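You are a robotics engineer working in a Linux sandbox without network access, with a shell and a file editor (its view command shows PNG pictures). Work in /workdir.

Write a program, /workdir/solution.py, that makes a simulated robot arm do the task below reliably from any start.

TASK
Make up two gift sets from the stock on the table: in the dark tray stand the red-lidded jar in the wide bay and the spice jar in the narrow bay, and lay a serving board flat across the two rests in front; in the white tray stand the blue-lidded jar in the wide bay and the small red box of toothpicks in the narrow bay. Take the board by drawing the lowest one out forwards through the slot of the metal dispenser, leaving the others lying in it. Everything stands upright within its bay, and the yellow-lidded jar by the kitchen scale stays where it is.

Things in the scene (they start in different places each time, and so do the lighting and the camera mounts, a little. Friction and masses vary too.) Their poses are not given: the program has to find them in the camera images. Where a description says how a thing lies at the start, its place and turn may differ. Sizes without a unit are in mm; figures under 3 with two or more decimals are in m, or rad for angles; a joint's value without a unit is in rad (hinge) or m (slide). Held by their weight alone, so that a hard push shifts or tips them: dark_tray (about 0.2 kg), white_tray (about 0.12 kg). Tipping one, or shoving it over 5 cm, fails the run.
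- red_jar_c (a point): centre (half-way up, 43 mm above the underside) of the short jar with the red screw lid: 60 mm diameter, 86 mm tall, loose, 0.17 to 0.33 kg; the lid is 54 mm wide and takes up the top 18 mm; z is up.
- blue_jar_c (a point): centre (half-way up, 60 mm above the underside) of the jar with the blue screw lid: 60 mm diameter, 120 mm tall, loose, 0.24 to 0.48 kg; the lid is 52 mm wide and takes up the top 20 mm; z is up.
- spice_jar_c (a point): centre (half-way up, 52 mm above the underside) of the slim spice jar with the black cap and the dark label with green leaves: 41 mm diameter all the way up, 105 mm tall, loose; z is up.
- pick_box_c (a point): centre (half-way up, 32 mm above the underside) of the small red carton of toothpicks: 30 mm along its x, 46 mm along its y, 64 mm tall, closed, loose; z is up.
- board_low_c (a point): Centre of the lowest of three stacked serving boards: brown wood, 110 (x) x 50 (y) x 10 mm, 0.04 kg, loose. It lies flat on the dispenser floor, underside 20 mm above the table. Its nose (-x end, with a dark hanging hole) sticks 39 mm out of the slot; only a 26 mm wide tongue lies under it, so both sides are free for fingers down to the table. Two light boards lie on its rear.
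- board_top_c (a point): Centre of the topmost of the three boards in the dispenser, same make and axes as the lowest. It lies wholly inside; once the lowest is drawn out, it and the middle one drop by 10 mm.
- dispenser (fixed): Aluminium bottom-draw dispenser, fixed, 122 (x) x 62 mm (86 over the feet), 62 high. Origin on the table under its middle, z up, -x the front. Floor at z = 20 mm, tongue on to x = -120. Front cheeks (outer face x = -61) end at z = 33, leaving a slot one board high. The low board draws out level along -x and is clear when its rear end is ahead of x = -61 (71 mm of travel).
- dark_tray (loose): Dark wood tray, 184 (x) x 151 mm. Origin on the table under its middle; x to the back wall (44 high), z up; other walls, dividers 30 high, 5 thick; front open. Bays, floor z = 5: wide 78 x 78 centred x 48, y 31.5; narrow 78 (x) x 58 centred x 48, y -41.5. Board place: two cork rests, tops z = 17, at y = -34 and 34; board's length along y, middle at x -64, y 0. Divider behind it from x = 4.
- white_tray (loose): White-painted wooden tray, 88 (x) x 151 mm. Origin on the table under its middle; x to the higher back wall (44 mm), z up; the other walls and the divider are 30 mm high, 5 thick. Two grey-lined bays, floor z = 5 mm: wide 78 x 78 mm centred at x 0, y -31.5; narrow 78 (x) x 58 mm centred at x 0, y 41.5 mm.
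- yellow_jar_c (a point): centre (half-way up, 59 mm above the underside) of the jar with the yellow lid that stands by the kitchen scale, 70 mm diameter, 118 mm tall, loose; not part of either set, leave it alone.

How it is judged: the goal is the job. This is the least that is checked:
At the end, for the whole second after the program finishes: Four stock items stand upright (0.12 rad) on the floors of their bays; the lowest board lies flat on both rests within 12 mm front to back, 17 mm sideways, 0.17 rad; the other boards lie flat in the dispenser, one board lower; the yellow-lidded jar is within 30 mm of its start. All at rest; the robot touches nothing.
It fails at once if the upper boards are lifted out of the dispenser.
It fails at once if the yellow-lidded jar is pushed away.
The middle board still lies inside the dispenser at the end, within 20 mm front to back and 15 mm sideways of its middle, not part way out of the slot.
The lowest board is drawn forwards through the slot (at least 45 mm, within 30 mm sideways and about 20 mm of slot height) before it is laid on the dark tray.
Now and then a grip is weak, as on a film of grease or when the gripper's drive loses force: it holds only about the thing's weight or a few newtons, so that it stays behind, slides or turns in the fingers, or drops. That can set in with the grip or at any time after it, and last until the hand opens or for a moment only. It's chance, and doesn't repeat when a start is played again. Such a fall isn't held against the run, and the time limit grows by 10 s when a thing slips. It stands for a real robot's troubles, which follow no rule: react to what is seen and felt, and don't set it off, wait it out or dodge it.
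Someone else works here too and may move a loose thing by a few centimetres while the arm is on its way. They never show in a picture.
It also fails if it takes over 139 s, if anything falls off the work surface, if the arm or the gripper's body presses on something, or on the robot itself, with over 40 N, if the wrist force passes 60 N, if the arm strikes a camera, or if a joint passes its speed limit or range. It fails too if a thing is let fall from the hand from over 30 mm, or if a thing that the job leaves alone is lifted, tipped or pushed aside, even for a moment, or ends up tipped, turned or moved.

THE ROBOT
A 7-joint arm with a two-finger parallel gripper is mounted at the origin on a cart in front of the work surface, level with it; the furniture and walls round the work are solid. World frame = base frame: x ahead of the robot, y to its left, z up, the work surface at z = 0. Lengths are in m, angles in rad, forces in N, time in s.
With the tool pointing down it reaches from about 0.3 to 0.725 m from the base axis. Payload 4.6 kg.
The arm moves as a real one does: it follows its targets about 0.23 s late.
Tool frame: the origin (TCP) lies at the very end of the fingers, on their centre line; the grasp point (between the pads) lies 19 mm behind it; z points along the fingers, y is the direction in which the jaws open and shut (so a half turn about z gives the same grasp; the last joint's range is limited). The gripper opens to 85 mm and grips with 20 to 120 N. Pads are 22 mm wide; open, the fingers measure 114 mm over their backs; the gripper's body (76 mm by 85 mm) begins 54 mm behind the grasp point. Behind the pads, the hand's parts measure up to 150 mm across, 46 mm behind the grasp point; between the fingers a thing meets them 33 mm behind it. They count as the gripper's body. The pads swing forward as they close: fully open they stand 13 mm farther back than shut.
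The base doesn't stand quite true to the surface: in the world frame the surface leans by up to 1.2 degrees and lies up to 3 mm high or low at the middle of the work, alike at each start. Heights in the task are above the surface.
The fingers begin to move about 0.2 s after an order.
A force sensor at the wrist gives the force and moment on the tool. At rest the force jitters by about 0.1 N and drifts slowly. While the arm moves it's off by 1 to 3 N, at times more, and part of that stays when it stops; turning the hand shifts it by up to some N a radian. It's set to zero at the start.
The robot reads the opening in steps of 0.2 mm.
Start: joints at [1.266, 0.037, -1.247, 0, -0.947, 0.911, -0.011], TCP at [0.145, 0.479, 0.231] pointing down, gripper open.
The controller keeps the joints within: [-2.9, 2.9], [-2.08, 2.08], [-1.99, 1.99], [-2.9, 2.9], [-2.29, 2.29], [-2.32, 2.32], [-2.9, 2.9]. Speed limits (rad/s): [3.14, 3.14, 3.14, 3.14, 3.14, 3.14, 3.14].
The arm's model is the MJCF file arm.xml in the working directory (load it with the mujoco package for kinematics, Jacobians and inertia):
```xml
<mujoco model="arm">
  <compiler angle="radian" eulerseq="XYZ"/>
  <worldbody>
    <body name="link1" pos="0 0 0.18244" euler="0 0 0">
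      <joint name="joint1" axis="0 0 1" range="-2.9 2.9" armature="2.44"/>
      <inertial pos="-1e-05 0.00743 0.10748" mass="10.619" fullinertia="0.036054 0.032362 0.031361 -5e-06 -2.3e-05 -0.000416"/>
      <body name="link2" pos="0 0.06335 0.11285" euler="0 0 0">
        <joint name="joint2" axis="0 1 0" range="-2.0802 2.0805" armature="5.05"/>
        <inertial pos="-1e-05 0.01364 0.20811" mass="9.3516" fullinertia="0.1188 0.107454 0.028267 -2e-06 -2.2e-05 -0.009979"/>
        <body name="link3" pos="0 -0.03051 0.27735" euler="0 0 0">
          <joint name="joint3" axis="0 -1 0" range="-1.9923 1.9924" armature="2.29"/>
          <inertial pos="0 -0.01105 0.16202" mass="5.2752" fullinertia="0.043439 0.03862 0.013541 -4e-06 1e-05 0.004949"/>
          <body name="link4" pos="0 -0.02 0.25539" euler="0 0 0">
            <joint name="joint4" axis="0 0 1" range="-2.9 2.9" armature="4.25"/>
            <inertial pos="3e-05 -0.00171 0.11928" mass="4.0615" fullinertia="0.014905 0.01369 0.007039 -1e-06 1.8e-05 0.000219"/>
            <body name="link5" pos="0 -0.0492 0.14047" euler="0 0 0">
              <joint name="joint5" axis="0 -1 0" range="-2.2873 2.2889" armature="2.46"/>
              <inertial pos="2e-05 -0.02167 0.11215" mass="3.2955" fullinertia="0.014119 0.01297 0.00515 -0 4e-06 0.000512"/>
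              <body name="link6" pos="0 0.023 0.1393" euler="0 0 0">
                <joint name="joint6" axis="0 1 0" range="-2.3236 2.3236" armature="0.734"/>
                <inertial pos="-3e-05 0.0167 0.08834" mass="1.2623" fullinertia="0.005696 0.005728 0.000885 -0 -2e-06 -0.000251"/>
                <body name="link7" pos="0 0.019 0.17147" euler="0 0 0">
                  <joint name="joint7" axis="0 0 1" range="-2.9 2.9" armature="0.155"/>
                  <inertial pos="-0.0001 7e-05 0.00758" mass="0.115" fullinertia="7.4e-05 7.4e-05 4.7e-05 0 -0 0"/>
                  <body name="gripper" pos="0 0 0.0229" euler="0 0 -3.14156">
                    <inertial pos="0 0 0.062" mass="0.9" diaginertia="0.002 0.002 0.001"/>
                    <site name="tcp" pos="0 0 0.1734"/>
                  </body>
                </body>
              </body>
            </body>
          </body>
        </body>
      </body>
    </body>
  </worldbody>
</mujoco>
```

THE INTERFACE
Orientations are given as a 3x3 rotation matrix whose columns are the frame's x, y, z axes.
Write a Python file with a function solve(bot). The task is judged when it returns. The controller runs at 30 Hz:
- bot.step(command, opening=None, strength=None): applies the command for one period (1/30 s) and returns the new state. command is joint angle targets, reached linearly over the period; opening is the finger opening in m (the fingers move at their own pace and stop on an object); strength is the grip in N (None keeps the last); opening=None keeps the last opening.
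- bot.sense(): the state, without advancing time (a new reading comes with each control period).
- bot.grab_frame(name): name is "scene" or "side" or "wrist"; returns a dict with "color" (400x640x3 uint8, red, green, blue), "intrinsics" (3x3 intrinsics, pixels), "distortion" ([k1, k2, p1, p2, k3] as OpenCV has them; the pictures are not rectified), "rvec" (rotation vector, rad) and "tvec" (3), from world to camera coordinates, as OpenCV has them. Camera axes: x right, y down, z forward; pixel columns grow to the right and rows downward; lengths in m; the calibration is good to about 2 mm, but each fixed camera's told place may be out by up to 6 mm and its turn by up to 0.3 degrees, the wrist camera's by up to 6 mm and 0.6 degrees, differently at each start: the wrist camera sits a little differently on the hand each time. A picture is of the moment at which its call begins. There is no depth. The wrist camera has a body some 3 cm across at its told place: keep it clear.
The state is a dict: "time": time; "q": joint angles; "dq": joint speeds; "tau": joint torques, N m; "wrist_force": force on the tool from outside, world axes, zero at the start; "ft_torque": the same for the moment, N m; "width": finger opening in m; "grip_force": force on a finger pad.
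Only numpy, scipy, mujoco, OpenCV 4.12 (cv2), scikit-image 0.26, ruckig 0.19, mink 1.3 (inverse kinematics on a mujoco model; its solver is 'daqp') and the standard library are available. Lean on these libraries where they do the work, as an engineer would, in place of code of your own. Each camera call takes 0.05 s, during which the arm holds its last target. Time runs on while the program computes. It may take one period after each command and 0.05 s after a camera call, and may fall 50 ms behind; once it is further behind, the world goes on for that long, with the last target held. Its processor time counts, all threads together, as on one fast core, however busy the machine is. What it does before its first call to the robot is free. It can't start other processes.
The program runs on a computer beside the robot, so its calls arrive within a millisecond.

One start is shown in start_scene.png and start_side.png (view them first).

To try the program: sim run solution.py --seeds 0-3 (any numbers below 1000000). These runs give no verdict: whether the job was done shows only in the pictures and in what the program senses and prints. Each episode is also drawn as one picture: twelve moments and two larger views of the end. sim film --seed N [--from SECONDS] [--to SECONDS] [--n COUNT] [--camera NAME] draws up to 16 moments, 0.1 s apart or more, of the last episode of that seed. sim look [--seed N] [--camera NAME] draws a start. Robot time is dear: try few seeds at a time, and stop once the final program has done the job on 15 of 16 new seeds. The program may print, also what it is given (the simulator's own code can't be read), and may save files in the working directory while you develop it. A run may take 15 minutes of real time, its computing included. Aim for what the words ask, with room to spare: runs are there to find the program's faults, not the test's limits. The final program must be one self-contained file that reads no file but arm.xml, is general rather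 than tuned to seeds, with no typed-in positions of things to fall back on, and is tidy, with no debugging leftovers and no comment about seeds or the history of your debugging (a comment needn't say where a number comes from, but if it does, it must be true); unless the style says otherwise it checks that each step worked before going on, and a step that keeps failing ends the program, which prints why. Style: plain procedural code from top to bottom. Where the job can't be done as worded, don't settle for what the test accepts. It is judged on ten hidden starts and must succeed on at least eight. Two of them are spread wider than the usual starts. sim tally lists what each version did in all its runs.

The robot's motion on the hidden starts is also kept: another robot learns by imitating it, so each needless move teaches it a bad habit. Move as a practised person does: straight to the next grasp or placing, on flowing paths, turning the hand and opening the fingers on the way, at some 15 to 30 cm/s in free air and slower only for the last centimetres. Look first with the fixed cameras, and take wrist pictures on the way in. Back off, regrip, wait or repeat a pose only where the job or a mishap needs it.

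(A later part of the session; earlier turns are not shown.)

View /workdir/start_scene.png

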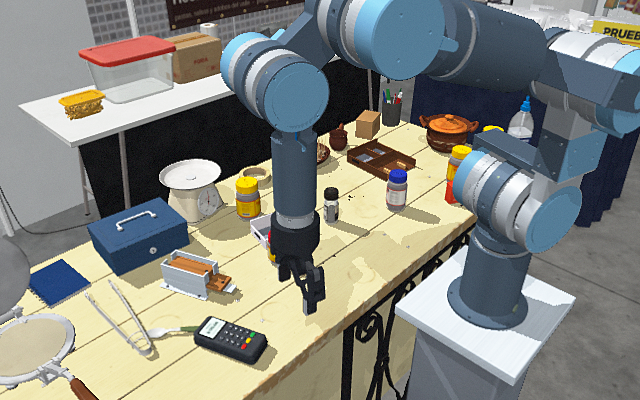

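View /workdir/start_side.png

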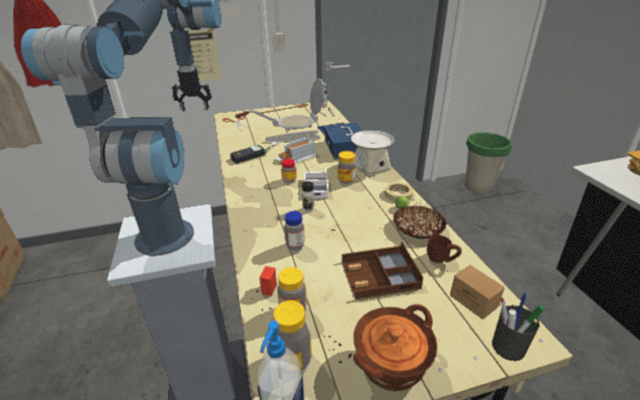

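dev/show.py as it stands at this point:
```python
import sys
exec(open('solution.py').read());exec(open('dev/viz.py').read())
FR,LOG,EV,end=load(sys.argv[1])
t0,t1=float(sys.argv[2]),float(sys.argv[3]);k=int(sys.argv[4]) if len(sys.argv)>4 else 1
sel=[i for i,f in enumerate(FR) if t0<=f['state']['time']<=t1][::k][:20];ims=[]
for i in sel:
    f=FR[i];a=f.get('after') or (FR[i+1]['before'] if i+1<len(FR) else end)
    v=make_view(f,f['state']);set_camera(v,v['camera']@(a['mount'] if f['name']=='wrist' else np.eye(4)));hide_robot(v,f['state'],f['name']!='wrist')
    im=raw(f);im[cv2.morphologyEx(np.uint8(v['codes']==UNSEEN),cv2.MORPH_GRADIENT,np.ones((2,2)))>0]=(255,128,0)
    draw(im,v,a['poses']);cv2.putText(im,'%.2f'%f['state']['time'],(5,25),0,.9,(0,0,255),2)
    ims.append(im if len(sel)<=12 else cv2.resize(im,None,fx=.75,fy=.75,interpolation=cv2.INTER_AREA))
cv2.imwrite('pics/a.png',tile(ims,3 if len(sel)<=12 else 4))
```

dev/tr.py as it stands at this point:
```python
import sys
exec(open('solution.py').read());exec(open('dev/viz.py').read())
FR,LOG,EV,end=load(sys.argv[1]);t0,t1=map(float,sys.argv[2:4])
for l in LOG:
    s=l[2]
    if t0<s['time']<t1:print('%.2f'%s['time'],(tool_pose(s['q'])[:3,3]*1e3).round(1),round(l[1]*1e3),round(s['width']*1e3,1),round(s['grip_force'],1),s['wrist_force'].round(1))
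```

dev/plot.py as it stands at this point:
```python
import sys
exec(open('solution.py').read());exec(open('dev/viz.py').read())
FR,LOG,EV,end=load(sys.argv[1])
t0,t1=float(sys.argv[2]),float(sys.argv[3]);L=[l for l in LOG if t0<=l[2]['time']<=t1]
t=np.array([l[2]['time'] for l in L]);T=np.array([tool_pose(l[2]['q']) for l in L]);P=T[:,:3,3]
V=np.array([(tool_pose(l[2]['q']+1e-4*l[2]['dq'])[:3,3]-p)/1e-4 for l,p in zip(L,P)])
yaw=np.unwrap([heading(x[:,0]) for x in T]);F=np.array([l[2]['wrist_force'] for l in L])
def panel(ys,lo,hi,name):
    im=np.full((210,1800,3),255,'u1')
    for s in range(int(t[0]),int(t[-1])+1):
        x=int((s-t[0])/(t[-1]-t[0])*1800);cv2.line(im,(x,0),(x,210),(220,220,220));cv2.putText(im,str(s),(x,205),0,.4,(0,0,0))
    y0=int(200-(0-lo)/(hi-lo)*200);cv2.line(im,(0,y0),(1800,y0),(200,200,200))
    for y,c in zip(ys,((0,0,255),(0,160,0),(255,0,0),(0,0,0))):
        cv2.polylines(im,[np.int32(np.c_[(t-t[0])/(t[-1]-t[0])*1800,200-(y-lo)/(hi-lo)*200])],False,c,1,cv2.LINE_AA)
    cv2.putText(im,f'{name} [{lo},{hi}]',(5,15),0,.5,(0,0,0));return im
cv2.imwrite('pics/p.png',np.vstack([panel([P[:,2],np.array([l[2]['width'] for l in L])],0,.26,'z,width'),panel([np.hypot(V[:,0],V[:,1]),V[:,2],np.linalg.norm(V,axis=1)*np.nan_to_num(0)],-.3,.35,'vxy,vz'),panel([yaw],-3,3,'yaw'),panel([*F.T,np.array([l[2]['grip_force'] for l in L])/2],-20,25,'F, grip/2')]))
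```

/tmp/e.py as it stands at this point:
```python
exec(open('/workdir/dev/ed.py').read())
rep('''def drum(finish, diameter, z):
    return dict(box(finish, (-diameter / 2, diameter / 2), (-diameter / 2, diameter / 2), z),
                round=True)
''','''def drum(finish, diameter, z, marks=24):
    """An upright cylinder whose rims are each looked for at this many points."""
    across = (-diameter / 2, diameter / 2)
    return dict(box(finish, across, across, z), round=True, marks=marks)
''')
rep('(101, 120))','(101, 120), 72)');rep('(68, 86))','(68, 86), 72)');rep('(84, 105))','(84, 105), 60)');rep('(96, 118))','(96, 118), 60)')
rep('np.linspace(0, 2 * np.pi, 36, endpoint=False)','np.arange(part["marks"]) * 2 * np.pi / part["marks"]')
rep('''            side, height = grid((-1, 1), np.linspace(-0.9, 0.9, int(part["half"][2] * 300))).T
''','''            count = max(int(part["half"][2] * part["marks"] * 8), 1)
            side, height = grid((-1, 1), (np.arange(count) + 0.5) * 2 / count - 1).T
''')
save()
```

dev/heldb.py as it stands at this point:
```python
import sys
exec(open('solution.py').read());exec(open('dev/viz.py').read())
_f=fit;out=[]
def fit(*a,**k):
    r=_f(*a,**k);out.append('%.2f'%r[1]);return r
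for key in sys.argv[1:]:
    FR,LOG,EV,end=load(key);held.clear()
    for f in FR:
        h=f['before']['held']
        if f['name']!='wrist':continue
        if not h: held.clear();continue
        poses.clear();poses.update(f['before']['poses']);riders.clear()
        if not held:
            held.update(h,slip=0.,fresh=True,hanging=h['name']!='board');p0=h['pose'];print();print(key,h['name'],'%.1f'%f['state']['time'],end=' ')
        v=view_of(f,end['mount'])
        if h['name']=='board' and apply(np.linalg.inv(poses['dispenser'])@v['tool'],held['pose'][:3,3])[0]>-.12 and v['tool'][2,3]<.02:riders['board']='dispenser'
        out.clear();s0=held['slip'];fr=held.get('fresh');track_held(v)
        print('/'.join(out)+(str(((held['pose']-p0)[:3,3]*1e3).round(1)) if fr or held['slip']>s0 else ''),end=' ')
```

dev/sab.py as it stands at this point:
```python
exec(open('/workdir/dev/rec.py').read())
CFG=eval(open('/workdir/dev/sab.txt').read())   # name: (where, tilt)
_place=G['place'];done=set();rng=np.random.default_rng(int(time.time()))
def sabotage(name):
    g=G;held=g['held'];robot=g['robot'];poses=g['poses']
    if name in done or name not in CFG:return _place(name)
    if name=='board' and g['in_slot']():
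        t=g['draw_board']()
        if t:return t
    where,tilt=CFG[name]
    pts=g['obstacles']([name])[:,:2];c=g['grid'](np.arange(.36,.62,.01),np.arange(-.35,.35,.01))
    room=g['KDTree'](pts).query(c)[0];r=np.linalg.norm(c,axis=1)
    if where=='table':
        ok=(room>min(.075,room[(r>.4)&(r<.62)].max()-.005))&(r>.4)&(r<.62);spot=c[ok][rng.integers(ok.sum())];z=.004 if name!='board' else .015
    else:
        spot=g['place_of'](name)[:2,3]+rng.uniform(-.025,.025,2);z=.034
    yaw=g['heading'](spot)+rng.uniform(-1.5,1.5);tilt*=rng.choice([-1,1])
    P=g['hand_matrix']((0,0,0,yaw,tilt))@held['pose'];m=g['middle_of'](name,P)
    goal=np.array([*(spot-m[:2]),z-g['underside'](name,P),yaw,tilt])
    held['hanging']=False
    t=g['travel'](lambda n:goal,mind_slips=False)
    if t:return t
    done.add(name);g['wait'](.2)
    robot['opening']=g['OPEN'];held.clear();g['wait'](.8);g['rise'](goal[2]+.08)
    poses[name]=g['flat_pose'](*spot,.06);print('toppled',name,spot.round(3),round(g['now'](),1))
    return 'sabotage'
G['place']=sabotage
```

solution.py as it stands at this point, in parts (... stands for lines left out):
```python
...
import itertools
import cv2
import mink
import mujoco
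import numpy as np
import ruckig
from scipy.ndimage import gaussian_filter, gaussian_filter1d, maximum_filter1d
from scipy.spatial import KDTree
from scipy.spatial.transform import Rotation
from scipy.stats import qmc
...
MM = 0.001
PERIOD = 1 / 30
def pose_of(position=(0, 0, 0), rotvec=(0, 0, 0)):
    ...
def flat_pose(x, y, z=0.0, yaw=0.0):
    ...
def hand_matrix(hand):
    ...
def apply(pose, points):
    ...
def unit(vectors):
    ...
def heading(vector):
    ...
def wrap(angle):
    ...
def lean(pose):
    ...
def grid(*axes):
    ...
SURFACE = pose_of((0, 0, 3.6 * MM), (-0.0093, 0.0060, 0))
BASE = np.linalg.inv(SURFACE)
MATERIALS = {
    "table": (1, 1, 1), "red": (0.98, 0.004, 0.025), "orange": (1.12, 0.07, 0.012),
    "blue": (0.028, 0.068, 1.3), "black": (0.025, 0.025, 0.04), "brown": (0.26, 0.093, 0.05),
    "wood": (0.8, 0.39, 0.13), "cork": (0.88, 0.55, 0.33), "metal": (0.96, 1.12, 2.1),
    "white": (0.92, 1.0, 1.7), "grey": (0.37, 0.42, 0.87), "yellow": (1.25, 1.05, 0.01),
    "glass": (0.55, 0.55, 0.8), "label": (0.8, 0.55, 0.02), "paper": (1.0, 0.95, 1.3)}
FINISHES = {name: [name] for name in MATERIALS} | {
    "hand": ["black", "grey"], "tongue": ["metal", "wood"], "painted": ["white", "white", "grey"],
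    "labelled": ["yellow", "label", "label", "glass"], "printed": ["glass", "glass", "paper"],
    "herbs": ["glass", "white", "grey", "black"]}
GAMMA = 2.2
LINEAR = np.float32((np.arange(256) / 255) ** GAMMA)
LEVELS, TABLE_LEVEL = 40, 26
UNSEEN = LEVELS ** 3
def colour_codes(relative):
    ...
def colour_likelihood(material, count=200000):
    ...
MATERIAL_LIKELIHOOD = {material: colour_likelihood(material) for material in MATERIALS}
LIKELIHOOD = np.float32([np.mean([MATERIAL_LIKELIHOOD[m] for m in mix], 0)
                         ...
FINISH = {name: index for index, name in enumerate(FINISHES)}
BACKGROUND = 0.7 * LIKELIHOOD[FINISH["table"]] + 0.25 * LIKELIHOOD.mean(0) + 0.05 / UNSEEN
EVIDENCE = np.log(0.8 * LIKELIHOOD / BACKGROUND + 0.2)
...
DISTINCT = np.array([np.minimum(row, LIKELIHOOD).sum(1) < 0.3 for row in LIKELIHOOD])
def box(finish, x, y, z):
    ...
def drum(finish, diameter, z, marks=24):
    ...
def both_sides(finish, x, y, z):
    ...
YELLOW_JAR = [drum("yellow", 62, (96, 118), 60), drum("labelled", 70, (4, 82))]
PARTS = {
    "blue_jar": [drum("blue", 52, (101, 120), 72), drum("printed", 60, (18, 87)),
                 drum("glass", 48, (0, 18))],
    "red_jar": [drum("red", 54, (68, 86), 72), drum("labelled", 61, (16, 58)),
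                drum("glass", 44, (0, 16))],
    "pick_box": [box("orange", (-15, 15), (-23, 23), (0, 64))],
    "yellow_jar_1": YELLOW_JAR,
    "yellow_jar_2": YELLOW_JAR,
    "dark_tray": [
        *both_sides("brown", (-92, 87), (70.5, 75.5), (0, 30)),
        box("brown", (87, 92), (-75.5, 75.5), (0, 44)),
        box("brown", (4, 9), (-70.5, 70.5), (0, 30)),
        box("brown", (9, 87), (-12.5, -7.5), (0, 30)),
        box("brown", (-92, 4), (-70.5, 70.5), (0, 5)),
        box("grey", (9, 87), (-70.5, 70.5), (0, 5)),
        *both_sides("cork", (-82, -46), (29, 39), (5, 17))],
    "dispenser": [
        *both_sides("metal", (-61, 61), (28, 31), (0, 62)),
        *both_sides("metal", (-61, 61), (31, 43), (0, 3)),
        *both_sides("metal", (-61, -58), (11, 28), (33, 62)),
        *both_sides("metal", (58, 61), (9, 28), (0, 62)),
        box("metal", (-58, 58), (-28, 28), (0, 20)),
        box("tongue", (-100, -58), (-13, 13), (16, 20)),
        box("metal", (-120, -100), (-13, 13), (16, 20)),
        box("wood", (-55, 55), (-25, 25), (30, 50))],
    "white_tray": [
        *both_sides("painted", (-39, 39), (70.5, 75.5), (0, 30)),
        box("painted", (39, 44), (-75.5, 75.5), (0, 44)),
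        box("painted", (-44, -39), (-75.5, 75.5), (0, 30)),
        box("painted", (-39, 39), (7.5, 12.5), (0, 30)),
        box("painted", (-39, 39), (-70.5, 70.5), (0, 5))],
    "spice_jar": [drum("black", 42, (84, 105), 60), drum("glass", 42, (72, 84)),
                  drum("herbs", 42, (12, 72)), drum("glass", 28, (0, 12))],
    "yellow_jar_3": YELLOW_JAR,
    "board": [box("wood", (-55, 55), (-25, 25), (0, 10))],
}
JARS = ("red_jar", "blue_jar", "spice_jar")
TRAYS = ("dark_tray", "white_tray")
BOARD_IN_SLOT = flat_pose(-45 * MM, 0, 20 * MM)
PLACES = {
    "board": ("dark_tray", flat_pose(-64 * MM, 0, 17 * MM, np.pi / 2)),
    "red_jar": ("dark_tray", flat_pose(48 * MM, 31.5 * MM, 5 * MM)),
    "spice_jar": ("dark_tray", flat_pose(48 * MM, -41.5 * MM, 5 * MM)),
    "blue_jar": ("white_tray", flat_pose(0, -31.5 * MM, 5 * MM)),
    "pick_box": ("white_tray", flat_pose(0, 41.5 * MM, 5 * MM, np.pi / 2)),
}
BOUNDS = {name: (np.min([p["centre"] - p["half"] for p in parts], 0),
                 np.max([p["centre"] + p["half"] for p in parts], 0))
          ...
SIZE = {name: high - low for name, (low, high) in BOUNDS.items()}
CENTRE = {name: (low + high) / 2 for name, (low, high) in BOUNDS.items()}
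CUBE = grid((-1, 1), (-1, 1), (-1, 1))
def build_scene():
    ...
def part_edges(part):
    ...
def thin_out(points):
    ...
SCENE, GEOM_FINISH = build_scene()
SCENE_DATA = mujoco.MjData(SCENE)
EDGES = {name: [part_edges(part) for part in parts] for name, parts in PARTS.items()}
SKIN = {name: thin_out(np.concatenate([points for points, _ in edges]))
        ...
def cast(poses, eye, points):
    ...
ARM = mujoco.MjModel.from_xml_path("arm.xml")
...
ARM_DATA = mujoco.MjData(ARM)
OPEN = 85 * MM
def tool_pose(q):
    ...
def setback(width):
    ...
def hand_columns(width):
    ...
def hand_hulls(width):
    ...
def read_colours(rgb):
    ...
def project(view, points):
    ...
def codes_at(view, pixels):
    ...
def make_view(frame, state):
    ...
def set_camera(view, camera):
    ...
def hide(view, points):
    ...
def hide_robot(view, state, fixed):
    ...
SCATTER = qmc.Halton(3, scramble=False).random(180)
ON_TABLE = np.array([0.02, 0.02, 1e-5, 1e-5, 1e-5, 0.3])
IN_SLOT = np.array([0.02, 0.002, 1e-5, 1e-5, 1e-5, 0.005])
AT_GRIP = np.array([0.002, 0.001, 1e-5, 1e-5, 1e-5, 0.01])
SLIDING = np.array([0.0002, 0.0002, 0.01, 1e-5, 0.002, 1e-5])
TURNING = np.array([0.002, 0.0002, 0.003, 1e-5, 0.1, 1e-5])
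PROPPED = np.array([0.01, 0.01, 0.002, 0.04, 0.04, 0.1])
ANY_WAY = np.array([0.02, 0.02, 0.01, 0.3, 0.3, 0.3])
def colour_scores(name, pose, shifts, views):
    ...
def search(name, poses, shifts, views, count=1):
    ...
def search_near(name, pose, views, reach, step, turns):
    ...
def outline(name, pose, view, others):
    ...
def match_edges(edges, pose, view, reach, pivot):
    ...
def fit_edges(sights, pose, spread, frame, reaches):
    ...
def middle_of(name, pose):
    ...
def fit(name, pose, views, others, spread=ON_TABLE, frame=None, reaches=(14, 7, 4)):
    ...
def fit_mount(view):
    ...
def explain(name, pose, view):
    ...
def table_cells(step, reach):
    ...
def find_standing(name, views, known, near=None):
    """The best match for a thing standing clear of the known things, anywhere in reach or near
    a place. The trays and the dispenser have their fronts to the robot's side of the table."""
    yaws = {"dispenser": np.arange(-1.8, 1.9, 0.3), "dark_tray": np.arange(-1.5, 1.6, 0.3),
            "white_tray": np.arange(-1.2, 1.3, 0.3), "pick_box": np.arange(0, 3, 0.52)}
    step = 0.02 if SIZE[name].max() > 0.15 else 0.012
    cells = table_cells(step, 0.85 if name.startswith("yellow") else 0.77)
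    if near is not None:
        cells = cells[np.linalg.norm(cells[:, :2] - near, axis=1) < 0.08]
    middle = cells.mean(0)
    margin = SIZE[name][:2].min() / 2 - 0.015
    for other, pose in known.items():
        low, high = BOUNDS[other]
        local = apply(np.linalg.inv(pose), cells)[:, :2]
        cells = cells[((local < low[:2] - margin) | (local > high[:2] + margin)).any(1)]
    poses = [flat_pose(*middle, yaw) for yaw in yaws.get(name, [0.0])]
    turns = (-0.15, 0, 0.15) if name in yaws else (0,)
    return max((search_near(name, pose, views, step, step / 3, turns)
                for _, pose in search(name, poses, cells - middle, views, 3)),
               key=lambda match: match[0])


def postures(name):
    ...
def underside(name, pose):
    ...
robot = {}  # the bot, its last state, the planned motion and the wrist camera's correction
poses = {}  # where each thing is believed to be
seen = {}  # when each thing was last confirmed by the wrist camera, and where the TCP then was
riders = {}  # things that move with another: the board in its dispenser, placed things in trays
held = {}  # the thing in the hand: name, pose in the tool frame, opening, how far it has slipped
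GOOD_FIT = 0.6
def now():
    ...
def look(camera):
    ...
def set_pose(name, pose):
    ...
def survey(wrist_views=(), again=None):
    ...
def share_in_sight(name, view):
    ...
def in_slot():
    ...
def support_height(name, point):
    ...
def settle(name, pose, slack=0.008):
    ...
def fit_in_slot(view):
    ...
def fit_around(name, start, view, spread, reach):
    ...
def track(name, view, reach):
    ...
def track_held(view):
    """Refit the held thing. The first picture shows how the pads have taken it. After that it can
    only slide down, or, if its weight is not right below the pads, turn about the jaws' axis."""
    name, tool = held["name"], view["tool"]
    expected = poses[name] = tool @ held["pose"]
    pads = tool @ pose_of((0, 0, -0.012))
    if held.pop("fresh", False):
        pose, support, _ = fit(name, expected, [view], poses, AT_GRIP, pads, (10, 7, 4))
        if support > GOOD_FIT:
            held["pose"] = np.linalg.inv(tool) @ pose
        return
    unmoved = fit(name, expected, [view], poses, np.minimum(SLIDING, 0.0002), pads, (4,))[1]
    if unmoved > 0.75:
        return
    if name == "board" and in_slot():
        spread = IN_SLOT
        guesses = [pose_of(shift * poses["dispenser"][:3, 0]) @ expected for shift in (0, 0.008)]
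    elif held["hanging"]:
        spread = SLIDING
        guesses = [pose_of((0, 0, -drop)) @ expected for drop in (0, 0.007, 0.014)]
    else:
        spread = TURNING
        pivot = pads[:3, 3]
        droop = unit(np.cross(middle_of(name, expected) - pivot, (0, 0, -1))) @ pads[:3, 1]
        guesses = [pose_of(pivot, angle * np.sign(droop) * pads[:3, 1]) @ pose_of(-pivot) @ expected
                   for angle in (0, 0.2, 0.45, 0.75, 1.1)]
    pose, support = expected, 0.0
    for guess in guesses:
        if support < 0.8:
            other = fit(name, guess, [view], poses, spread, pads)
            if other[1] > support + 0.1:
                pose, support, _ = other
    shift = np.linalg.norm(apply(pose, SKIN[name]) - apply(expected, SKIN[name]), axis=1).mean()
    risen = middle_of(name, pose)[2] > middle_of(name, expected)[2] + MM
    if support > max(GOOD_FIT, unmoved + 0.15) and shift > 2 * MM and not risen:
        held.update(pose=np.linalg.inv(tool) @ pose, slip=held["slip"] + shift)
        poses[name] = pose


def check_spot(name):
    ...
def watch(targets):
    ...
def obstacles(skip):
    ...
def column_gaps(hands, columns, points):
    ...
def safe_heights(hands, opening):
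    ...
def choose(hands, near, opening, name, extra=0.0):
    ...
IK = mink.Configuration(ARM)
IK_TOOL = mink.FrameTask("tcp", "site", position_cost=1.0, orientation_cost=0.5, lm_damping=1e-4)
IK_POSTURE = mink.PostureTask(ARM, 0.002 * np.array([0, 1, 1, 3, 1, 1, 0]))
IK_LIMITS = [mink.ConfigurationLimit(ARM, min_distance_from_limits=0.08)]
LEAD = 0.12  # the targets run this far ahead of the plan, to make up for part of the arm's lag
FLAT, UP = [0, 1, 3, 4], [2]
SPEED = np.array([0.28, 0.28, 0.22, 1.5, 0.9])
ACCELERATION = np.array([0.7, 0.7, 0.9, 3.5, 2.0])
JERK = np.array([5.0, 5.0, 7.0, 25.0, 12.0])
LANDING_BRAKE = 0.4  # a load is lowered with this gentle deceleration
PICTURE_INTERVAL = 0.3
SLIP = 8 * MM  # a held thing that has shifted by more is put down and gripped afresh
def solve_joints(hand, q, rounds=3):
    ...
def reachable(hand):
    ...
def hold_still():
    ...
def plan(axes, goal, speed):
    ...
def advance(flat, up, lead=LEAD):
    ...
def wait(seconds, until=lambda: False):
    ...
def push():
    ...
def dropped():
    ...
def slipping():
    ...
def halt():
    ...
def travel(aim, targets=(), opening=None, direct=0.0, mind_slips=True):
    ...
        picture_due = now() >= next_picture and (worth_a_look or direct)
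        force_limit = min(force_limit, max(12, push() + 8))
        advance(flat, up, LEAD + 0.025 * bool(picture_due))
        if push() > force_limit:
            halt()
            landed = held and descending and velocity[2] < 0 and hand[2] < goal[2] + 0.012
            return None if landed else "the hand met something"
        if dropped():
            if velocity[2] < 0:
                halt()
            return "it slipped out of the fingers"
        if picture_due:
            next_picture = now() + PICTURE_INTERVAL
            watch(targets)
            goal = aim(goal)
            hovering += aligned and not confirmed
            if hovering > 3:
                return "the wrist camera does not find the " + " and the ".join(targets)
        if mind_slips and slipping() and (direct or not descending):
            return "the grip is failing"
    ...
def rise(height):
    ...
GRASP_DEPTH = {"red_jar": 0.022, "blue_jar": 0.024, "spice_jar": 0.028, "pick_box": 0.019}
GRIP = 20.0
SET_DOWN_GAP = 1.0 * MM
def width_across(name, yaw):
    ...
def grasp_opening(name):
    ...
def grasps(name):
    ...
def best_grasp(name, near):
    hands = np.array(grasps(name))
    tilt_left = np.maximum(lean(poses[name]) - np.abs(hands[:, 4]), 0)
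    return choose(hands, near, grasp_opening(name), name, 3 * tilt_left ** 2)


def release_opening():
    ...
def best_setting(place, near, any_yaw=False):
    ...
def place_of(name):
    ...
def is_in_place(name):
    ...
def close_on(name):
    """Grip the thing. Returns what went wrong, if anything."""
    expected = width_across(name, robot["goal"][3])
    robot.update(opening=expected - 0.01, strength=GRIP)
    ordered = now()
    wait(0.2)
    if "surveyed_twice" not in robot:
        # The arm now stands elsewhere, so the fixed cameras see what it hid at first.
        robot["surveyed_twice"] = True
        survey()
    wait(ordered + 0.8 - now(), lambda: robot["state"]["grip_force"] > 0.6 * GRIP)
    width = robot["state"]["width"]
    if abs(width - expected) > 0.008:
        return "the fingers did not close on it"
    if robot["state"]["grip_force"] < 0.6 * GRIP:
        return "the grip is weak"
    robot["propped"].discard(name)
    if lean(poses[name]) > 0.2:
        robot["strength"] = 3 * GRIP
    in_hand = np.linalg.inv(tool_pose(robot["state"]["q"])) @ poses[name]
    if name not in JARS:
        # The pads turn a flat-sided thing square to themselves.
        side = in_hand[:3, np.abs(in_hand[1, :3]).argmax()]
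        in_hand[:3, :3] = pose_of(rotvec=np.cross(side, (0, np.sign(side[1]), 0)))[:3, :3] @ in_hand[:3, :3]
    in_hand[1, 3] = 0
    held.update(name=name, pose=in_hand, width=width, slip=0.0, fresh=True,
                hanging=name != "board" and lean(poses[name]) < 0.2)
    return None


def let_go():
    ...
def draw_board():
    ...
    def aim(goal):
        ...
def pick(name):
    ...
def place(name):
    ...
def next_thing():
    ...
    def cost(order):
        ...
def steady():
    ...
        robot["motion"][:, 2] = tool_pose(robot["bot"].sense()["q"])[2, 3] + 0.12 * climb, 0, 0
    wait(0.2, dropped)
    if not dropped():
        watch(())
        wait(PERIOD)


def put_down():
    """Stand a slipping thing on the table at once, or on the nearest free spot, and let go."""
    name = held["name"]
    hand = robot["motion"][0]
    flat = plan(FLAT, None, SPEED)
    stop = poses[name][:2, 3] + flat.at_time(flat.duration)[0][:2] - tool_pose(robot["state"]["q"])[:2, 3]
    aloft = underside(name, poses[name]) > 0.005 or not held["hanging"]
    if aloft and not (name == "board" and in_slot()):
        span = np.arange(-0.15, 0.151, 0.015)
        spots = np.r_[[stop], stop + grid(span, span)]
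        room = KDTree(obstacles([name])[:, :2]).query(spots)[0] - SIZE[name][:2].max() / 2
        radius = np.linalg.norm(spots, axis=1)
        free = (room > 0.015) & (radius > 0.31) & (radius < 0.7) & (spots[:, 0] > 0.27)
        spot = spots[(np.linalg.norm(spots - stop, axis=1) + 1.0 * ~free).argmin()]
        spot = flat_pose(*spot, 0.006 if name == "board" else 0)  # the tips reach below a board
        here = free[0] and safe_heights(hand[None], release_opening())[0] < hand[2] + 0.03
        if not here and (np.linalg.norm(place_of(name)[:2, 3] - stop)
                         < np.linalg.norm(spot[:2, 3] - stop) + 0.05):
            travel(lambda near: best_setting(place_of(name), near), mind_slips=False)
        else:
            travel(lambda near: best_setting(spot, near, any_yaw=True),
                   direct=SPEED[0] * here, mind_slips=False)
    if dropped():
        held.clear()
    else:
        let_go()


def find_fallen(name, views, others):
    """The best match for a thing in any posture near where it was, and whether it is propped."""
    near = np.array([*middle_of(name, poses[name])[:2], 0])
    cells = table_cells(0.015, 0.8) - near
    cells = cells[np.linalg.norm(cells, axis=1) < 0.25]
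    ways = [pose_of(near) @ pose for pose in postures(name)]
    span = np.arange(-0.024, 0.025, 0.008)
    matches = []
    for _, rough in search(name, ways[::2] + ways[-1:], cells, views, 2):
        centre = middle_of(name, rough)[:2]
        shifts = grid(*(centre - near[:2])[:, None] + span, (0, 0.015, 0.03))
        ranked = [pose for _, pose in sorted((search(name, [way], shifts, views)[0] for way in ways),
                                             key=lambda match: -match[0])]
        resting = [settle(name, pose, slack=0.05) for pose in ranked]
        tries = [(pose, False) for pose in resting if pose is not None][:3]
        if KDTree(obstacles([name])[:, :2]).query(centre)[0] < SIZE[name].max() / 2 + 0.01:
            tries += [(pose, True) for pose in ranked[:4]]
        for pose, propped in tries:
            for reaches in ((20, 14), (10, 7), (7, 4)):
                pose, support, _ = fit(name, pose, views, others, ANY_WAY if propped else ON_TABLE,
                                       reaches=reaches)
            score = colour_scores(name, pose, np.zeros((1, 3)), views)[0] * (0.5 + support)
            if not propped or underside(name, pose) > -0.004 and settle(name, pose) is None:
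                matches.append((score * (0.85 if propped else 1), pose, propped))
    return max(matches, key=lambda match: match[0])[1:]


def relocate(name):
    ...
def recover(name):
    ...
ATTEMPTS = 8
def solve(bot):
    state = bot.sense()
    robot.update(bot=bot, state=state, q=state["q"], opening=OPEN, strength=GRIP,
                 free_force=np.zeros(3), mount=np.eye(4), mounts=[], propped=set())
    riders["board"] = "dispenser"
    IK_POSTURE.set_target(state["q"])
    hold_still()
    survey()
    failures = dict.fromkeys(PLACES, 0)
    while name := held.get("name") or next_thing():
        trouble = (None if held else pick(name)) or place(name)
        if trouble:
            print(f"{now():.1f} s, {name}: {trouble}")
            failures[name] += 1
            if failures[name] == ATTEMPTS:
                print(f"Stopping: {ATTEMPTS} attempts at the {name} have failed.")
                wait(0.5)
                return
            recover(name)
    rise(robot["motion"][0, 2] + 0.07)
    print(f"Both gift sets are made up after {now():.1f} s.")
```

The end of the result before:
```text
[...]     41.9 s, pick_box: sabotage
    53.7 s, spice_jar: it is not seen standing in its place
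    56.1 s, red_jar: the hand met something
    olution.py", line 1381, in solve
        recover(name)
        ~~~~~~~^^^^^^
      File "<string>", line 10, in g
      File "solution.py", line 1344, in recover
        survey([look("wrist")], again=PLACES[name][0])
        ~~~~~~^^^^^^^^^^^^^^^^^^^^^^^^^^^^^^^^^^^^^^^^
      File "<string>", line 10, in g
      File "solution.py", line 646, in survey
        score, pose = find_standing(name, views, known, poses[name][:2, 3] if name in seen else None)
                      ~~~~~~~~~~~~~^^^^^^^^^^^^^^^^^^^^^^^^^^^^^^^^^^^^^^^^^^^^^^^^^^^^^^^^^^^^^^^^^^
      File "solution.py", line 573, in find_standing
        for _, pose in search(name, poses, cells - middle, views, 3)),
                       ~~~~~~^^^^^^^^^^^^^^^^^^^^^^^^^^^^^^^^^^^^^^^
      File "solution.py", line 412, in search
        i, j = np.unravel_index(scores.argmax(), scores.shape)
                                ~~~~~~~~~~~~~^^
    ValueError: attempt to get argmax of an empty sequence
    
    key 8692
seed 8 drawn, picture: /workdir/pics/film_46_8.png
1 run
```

```bash
cd /workdir && cp data/run_8692.pkl data/run_sabB.pkl; sim film --seed 8 --from 42.5 --to 57.5 --n 16 --camera scene; python dev/show.py sabB 50.5 56.5 1; python dev/tr.py sabB 55.6 56.3; python dev/plot.py sabB 42 57
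```

View /workdir/pics/a.png

View /workdir/pics/p.png

```text
picture: /workdir/pics/part_1_8.png
55.62 [558.8 192.4  30.1] 44 85.0 0.0 [ 4.6 -0.2 -1.9]
55.66 [558.7 192.4  26.2] 44 85.0 0.0 [ 4.6 -0.7 -2.3]
55.69 [558.6 192.3  23.2] 44 85.0 0.0 [ 4.2 -0.3 -2. ]
55.73 [558.6 192.3  21.2] 44 85.0 0.0 [ 4.3  0.4 -2.3]
55.76 [558.6 192.4  19.9] 44 85.0 0.0 [ 4.2 -0.  -1.9]
55.79 [558.6 192.4  19.1] 44 85.0 0.0 [ 4.4  0.4 -1.8]
55.83 [558.7 192.4  18.7] 44 81.5 0.0 [ 4.4  0.4 -1.6]
55.86 [558.8 192.4  18.4] 44 77.2 0.0 [ 4.4  0.5 -1.6]
55.89 [558.9 192.4  18.2] 44 72.8 0.0 [ 4.2  0.6 -1.5]
55.92 [558.9 192.4  18.1] 44 68.1 0.0 [ 4.3  0.3 -1.5]
55.96 [558.9 192.4  17.9] 44 63.4 0.0 [ 4.1  0.1 -1.3]
55.99 [558.9 192.4  17.8] 44 58.6 0.4 [ 4.5 -0.3 -1.1]
56.02 [559.  192.4  17.9] 44 56.3 17.1 [ 6.9 -0.4 14.8]
56.06 [559.1 192.4  18.1] 44 54.0 53.1 [ 4.7 -3.9 26.8]
56.09 [559.1 192.4  18.2] 44 54.0 53.3 [ 4.3 -3.9 24.3]
56.12 [559.1 192.4  18.2] 44 54.0 53.3 [ 4.4 -3.6 24.5]
56.16 [559.1 192.4  18.2] 44 54.0 53.6 [ 4.6 -2.9 23.1]
56.19 [559.1 192.4  18.3] 44 53.8 54.8 [ 3.2 -3.1 17.3]
56.23 [559.2 192.4  18.6] 44 53.6 57.6 [3.4 0.3 5.4]
56.26 [559.2 192.5  19. ] 44 53.6 59.8 [ 4.4 -0.2 -3.5]
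56.29 [559.3 192.5  19.8] 44 53.6 59.7 [ 4.4 -0.1 -4.5]
```

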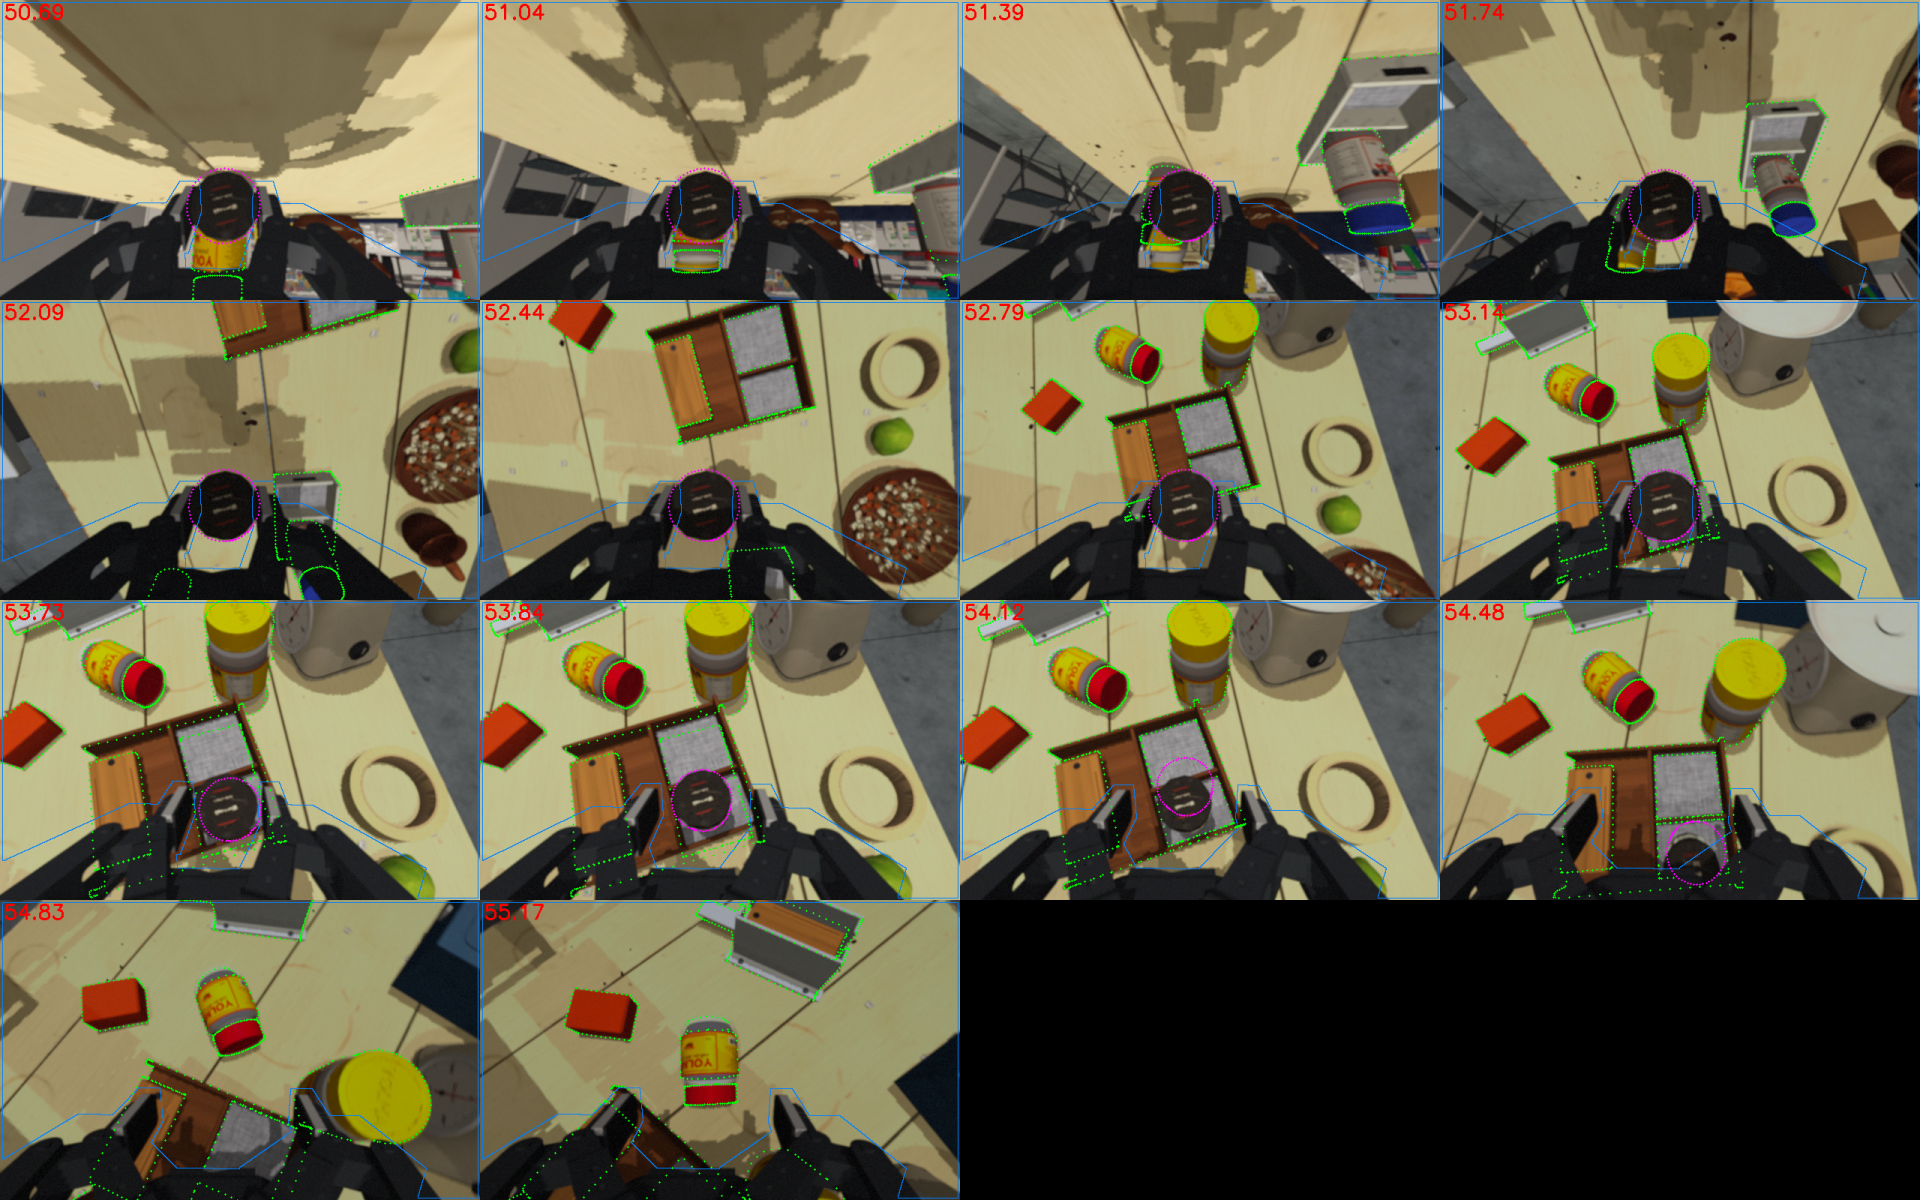

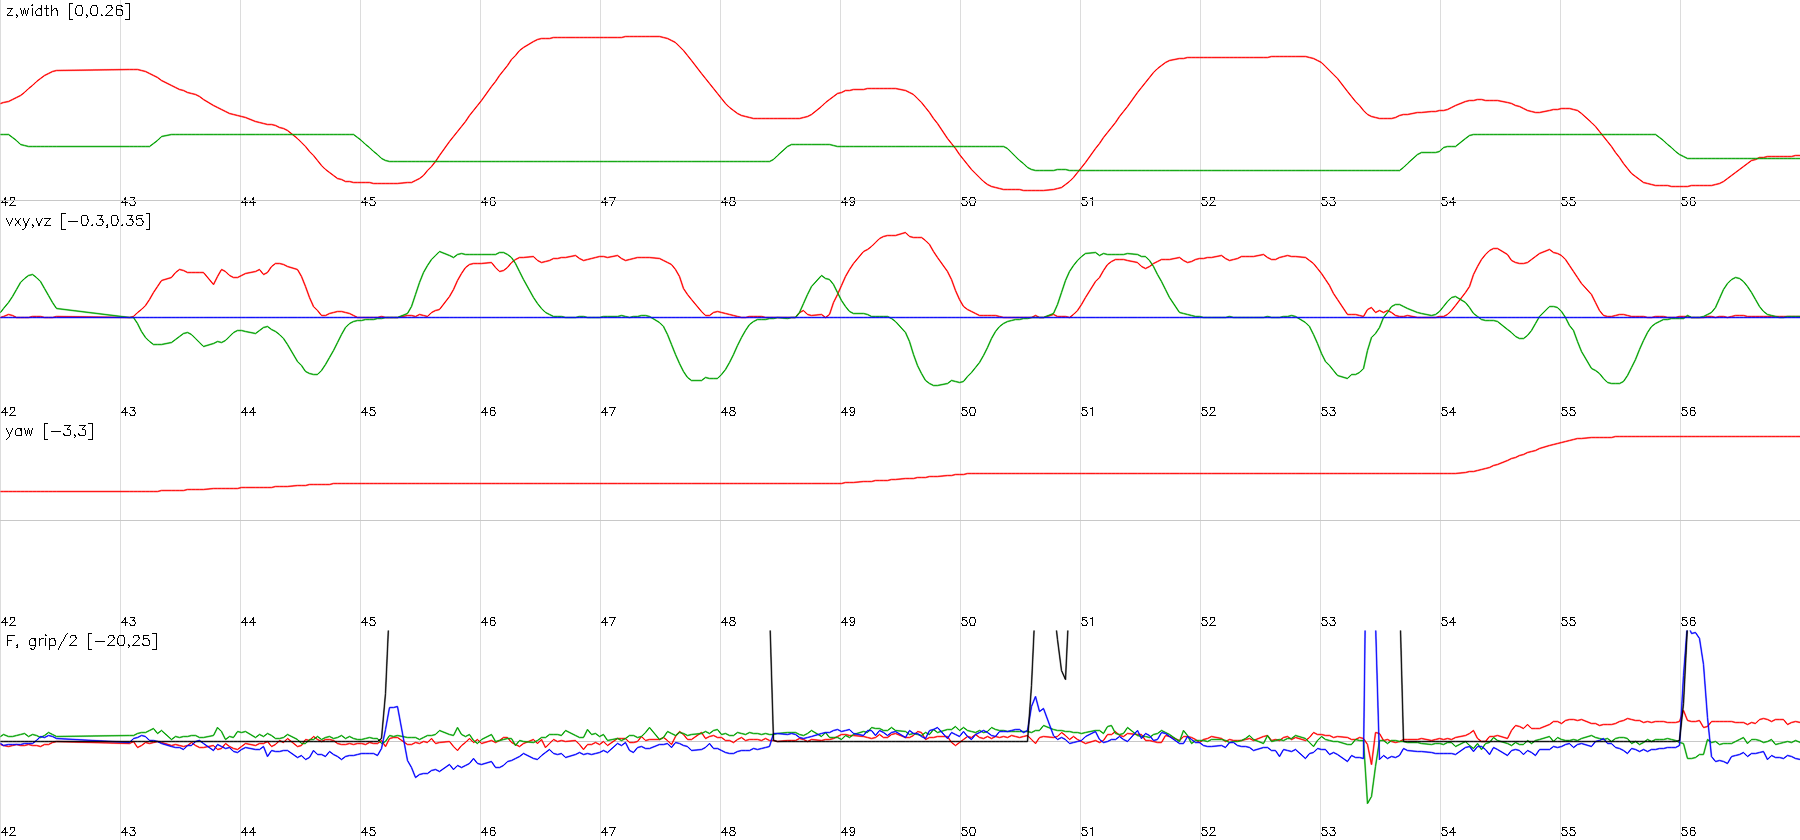

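```bash
cd /workdir && cat > /tmp/e.py <<'E'
exec(open('/workdir/dev/ed.py').read())
rep('''    return choose(hands, near, grasp_opening(name), name, 3 * tilt_left ** 2)
''','''    camera_below = hands[:, 4] > 0.1
    return choose(hands, near, grasp_opening(name), name, 3 * tilt_left ** 2 + 4 * camera_below)
''')
rep('''    robot.update(opening=expected - 0.01, strength=GRIP)
''','''    fallen = name != "board" and lean(poses[name]) > 0.2
    robot.update(opening=expected - 0.01, strength=2 * GRIP if fallen else GRIP)
''')
rep('''lambda: robot["state"]["grip_force"] > 0.6 * GRIP)''','''lambda: robot["state"]["grip_force"] > 0.7 * robot["strength"])''')
rep('''    if lean(poses[name]) > 0.2:
        robot["strength"] = 3 * GRIP
''','')
rep('''fresh=True,
                hanging=name != "board" and lean(poses[name]) < 0.2)''','fresh=True, fallen=fallen)')
rep('elif held["hanging"]:','elif name != "board" and not held["fallen"]:')
rep('''    if held.pop("fresh", False):
        pose, support, _ = fit(name, expected, [view], poses, AT_GRIP, pads, (10, 7, 4))
''','''    if held.pop("fresh", False):
        spread = np.maximum(AT_GRIP, TURNING * held["fallen"])
        pose, support, _ = fit(name, expected, [view], poses, spread, pads, (10, 7, 4))
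''')
rep('''    if support > max(GOOD_FIT, unmoved + 0.15) and shift > 2 * MM and not risen:''','''    if support > max(GOOD_FIT, unmoved + 0.15) and shift > 2 * MM and (held["fallen"] or not risen):''')
sub('''    middle = cells.mean(0)
    margin''','''    poses = [flat_pose(*middle, yaw)''','''    else:
        margin = SIZE[name][:2].min() / 2 - 0.015
        for other, pose in known.items():
            low, high = BOUNDS[other]
            local = apply(np.linalg.inv(pose), cells)
            cells = cells[((local < low - margin - MM) | (local > high + margin + MM)).any(1)]
    middle = cells.mean(0)
'''.replace('''        margin = SIZE[name][:2].min() / 2 - 0.015
''','''        margin = max(SIZE[name][:2].min() / 2 - 0.015, MM)
''').replace(' - margin - MM',' - margin').replace(' + margin + MM',' + margin'))
rep('''        cells = cells[np.linalg.norm(cells[:, :2] - near, axis=1) < 0.08]
''','''        span = np.arange(-0.06, 0.061, step)
        cells = grid(near[0] + span, near[1] + span, (0.0,))
''')
sub('def put_down():','def find_fallen(','''def free_spot(name, near):
    """The nearest point of the table with room for the thing, and whether that is this one."""
    span = np.arange(-0.18, 0.181, 0.015)
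    spots = np.r_[[near], near + grid(span, span)]
    room = KDTree(obstacles([name])[:, :2]).query(spots)[0] - SIZE[name][:2].max() / 2
    radius = np.linalg.norm(spots, axis=1)
    low, high = (0.42, 0.62) if held["fallen"] else (0.31, 0.7)
    unfit = ((room < (0.035 if held["fallen"] else 0.012)) | (radius < low) | (radius > high)
             | (spots[:, 0] < 0.28))
    best = (np.linalg.norm(spots - near, axis=1) + unfit * (1 - 10 * np.minimum(room, 0.03))).argmin()
    return spots[best], best == 0


def put_down():
    """Stand the held thing on the table right below it or on the nearest free spot, or in its
    place if that is as near, and let go. Returns what went wrong, if anything."""
    name, hand = held["name"], robot["motion"][0]
    braking = plan(FLAT, None, SPEED)
    ahead = braking.at_time(braking.duration)[0][:2] - tool_pose(robot["state"]["q"])[:2, 3]
    stop = middle_of(name, poses[name])[:2] + ahead
    spot, here = free_spot(name, stop)
    here = here and not held["fallen"] and (
        safe_heights(hand[None], release_opening())[0] < hand[2] + 0.03)
    to_place = np.linalg.norm(place_of(name)[:2, 3] - stop) - np.linalg.norm(spot - stop)
    if name == "board" and in_slot() or underside(name, poses[name]) < 0.005 and not held["fallen"]:
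        trouble = None
    elif to_place < 0.05 and not (here or held["fallen"]):
        trouble = travel(lambda near: best_setting(place_of(name), near), mind_slips=False)
    else:
        spot = flat_pose(*spot, 0.006 if name == "board" else 0)  # the tips reach below a board
        trouble = travel(lambda near: best_setting(spot, near, any_yaw=True),
                         direct=SPEED[0] * here, mind_slips=False)
    if not dropped():
        let_go()
    return trouble


''')
rep('''    if dropped():
        held.clear()
    elif slipping():
        put_down()
    elif held and name == "board" and in_slot():
        let_go()
''','''    if not dropped() and (slipping() or held and name == "board" and in_slot()):
        put_down()
    if dropped():
        held.clear()
''')
rep('''        trouble = (None if held else pick(name)) or place(name)
''','''        trouble = (None if held else pick(name)) or (stand_up if held["fallen"] else place)(name)
''')
rep('''def find_fallen(''','''def stand_up(name):
    """Stand a fallen thing, now held, on the table, to be taken again from above."""
    return put_down() or (None if check_spot(name) else "it has not stayed upright")


def find_fallen(''')
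save()
E
python /tmp/e.py; sed -i "s/held\['hanging'\]=False/held['fresh']=False;tr=g['track_held'];g['track_held']=lambda v:None/; s/    if t:return t\n    done/XX/" dev/sab.py; python - <<'E'
s=open('/workdir/dev/sab.py').read()
s=s.replace("    if t:return t\n    done.add","    g['track_held']=tr\n    if t:return t\n    done.add")
open('/workdir/dev/sab.py','w').write(s)
E
sed -i "s/hanging=h\['name'\]!='board'/fallen=False/" dev/heldb.py; sim run dev/sab.py --seeds 8
```

```text
seed 8: stopped at 84.53 s: the force at the wrist passed 60 N (84.53 s, 2.17 s of it while the program computed)
  peaks (forces smoothed over 0.04 s; joint_speed as a share of its limit): {'wrist_N': 62.74, 'joint_speed': 0.93}; upsets: ['red_jar was moved 16 mm at 1.7 s']
  printed:
    toppled board [0.4  0.11] 7.3
    7.3 s, board: sabotage
    toppled red_jar [0.51 0.2 ] 18.9
    18.9 s, red_jar: sabotage
    22.6 s, blue_jar: it slipped out of the fingers
    24.8 s, blue_jar: it slipped out of the fingers
    toppled blue_jar [ 0.44 -0.15] 30.6
    30.6 s, blue_jar: sabotage
    toppled pick_box [0.4  0.22] 38.0
    38.0 s, pick_box: sabotage
    toppled spice_jar [ 0.42 -0.26] 46.1
    46.1 s, spice_jar: sabotage
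    74.0 s, blue_jar: it has not stayed upright
    79.4 s, blue_jar: it is not seen standing in its place
    83.9 s, red_jar: the hand met something
    84.5 s, red_jar: the fingers did not close on it
    key 8692
seed 8 drawn, picture: /workdir/pics/film_47_8.png
1 run
```

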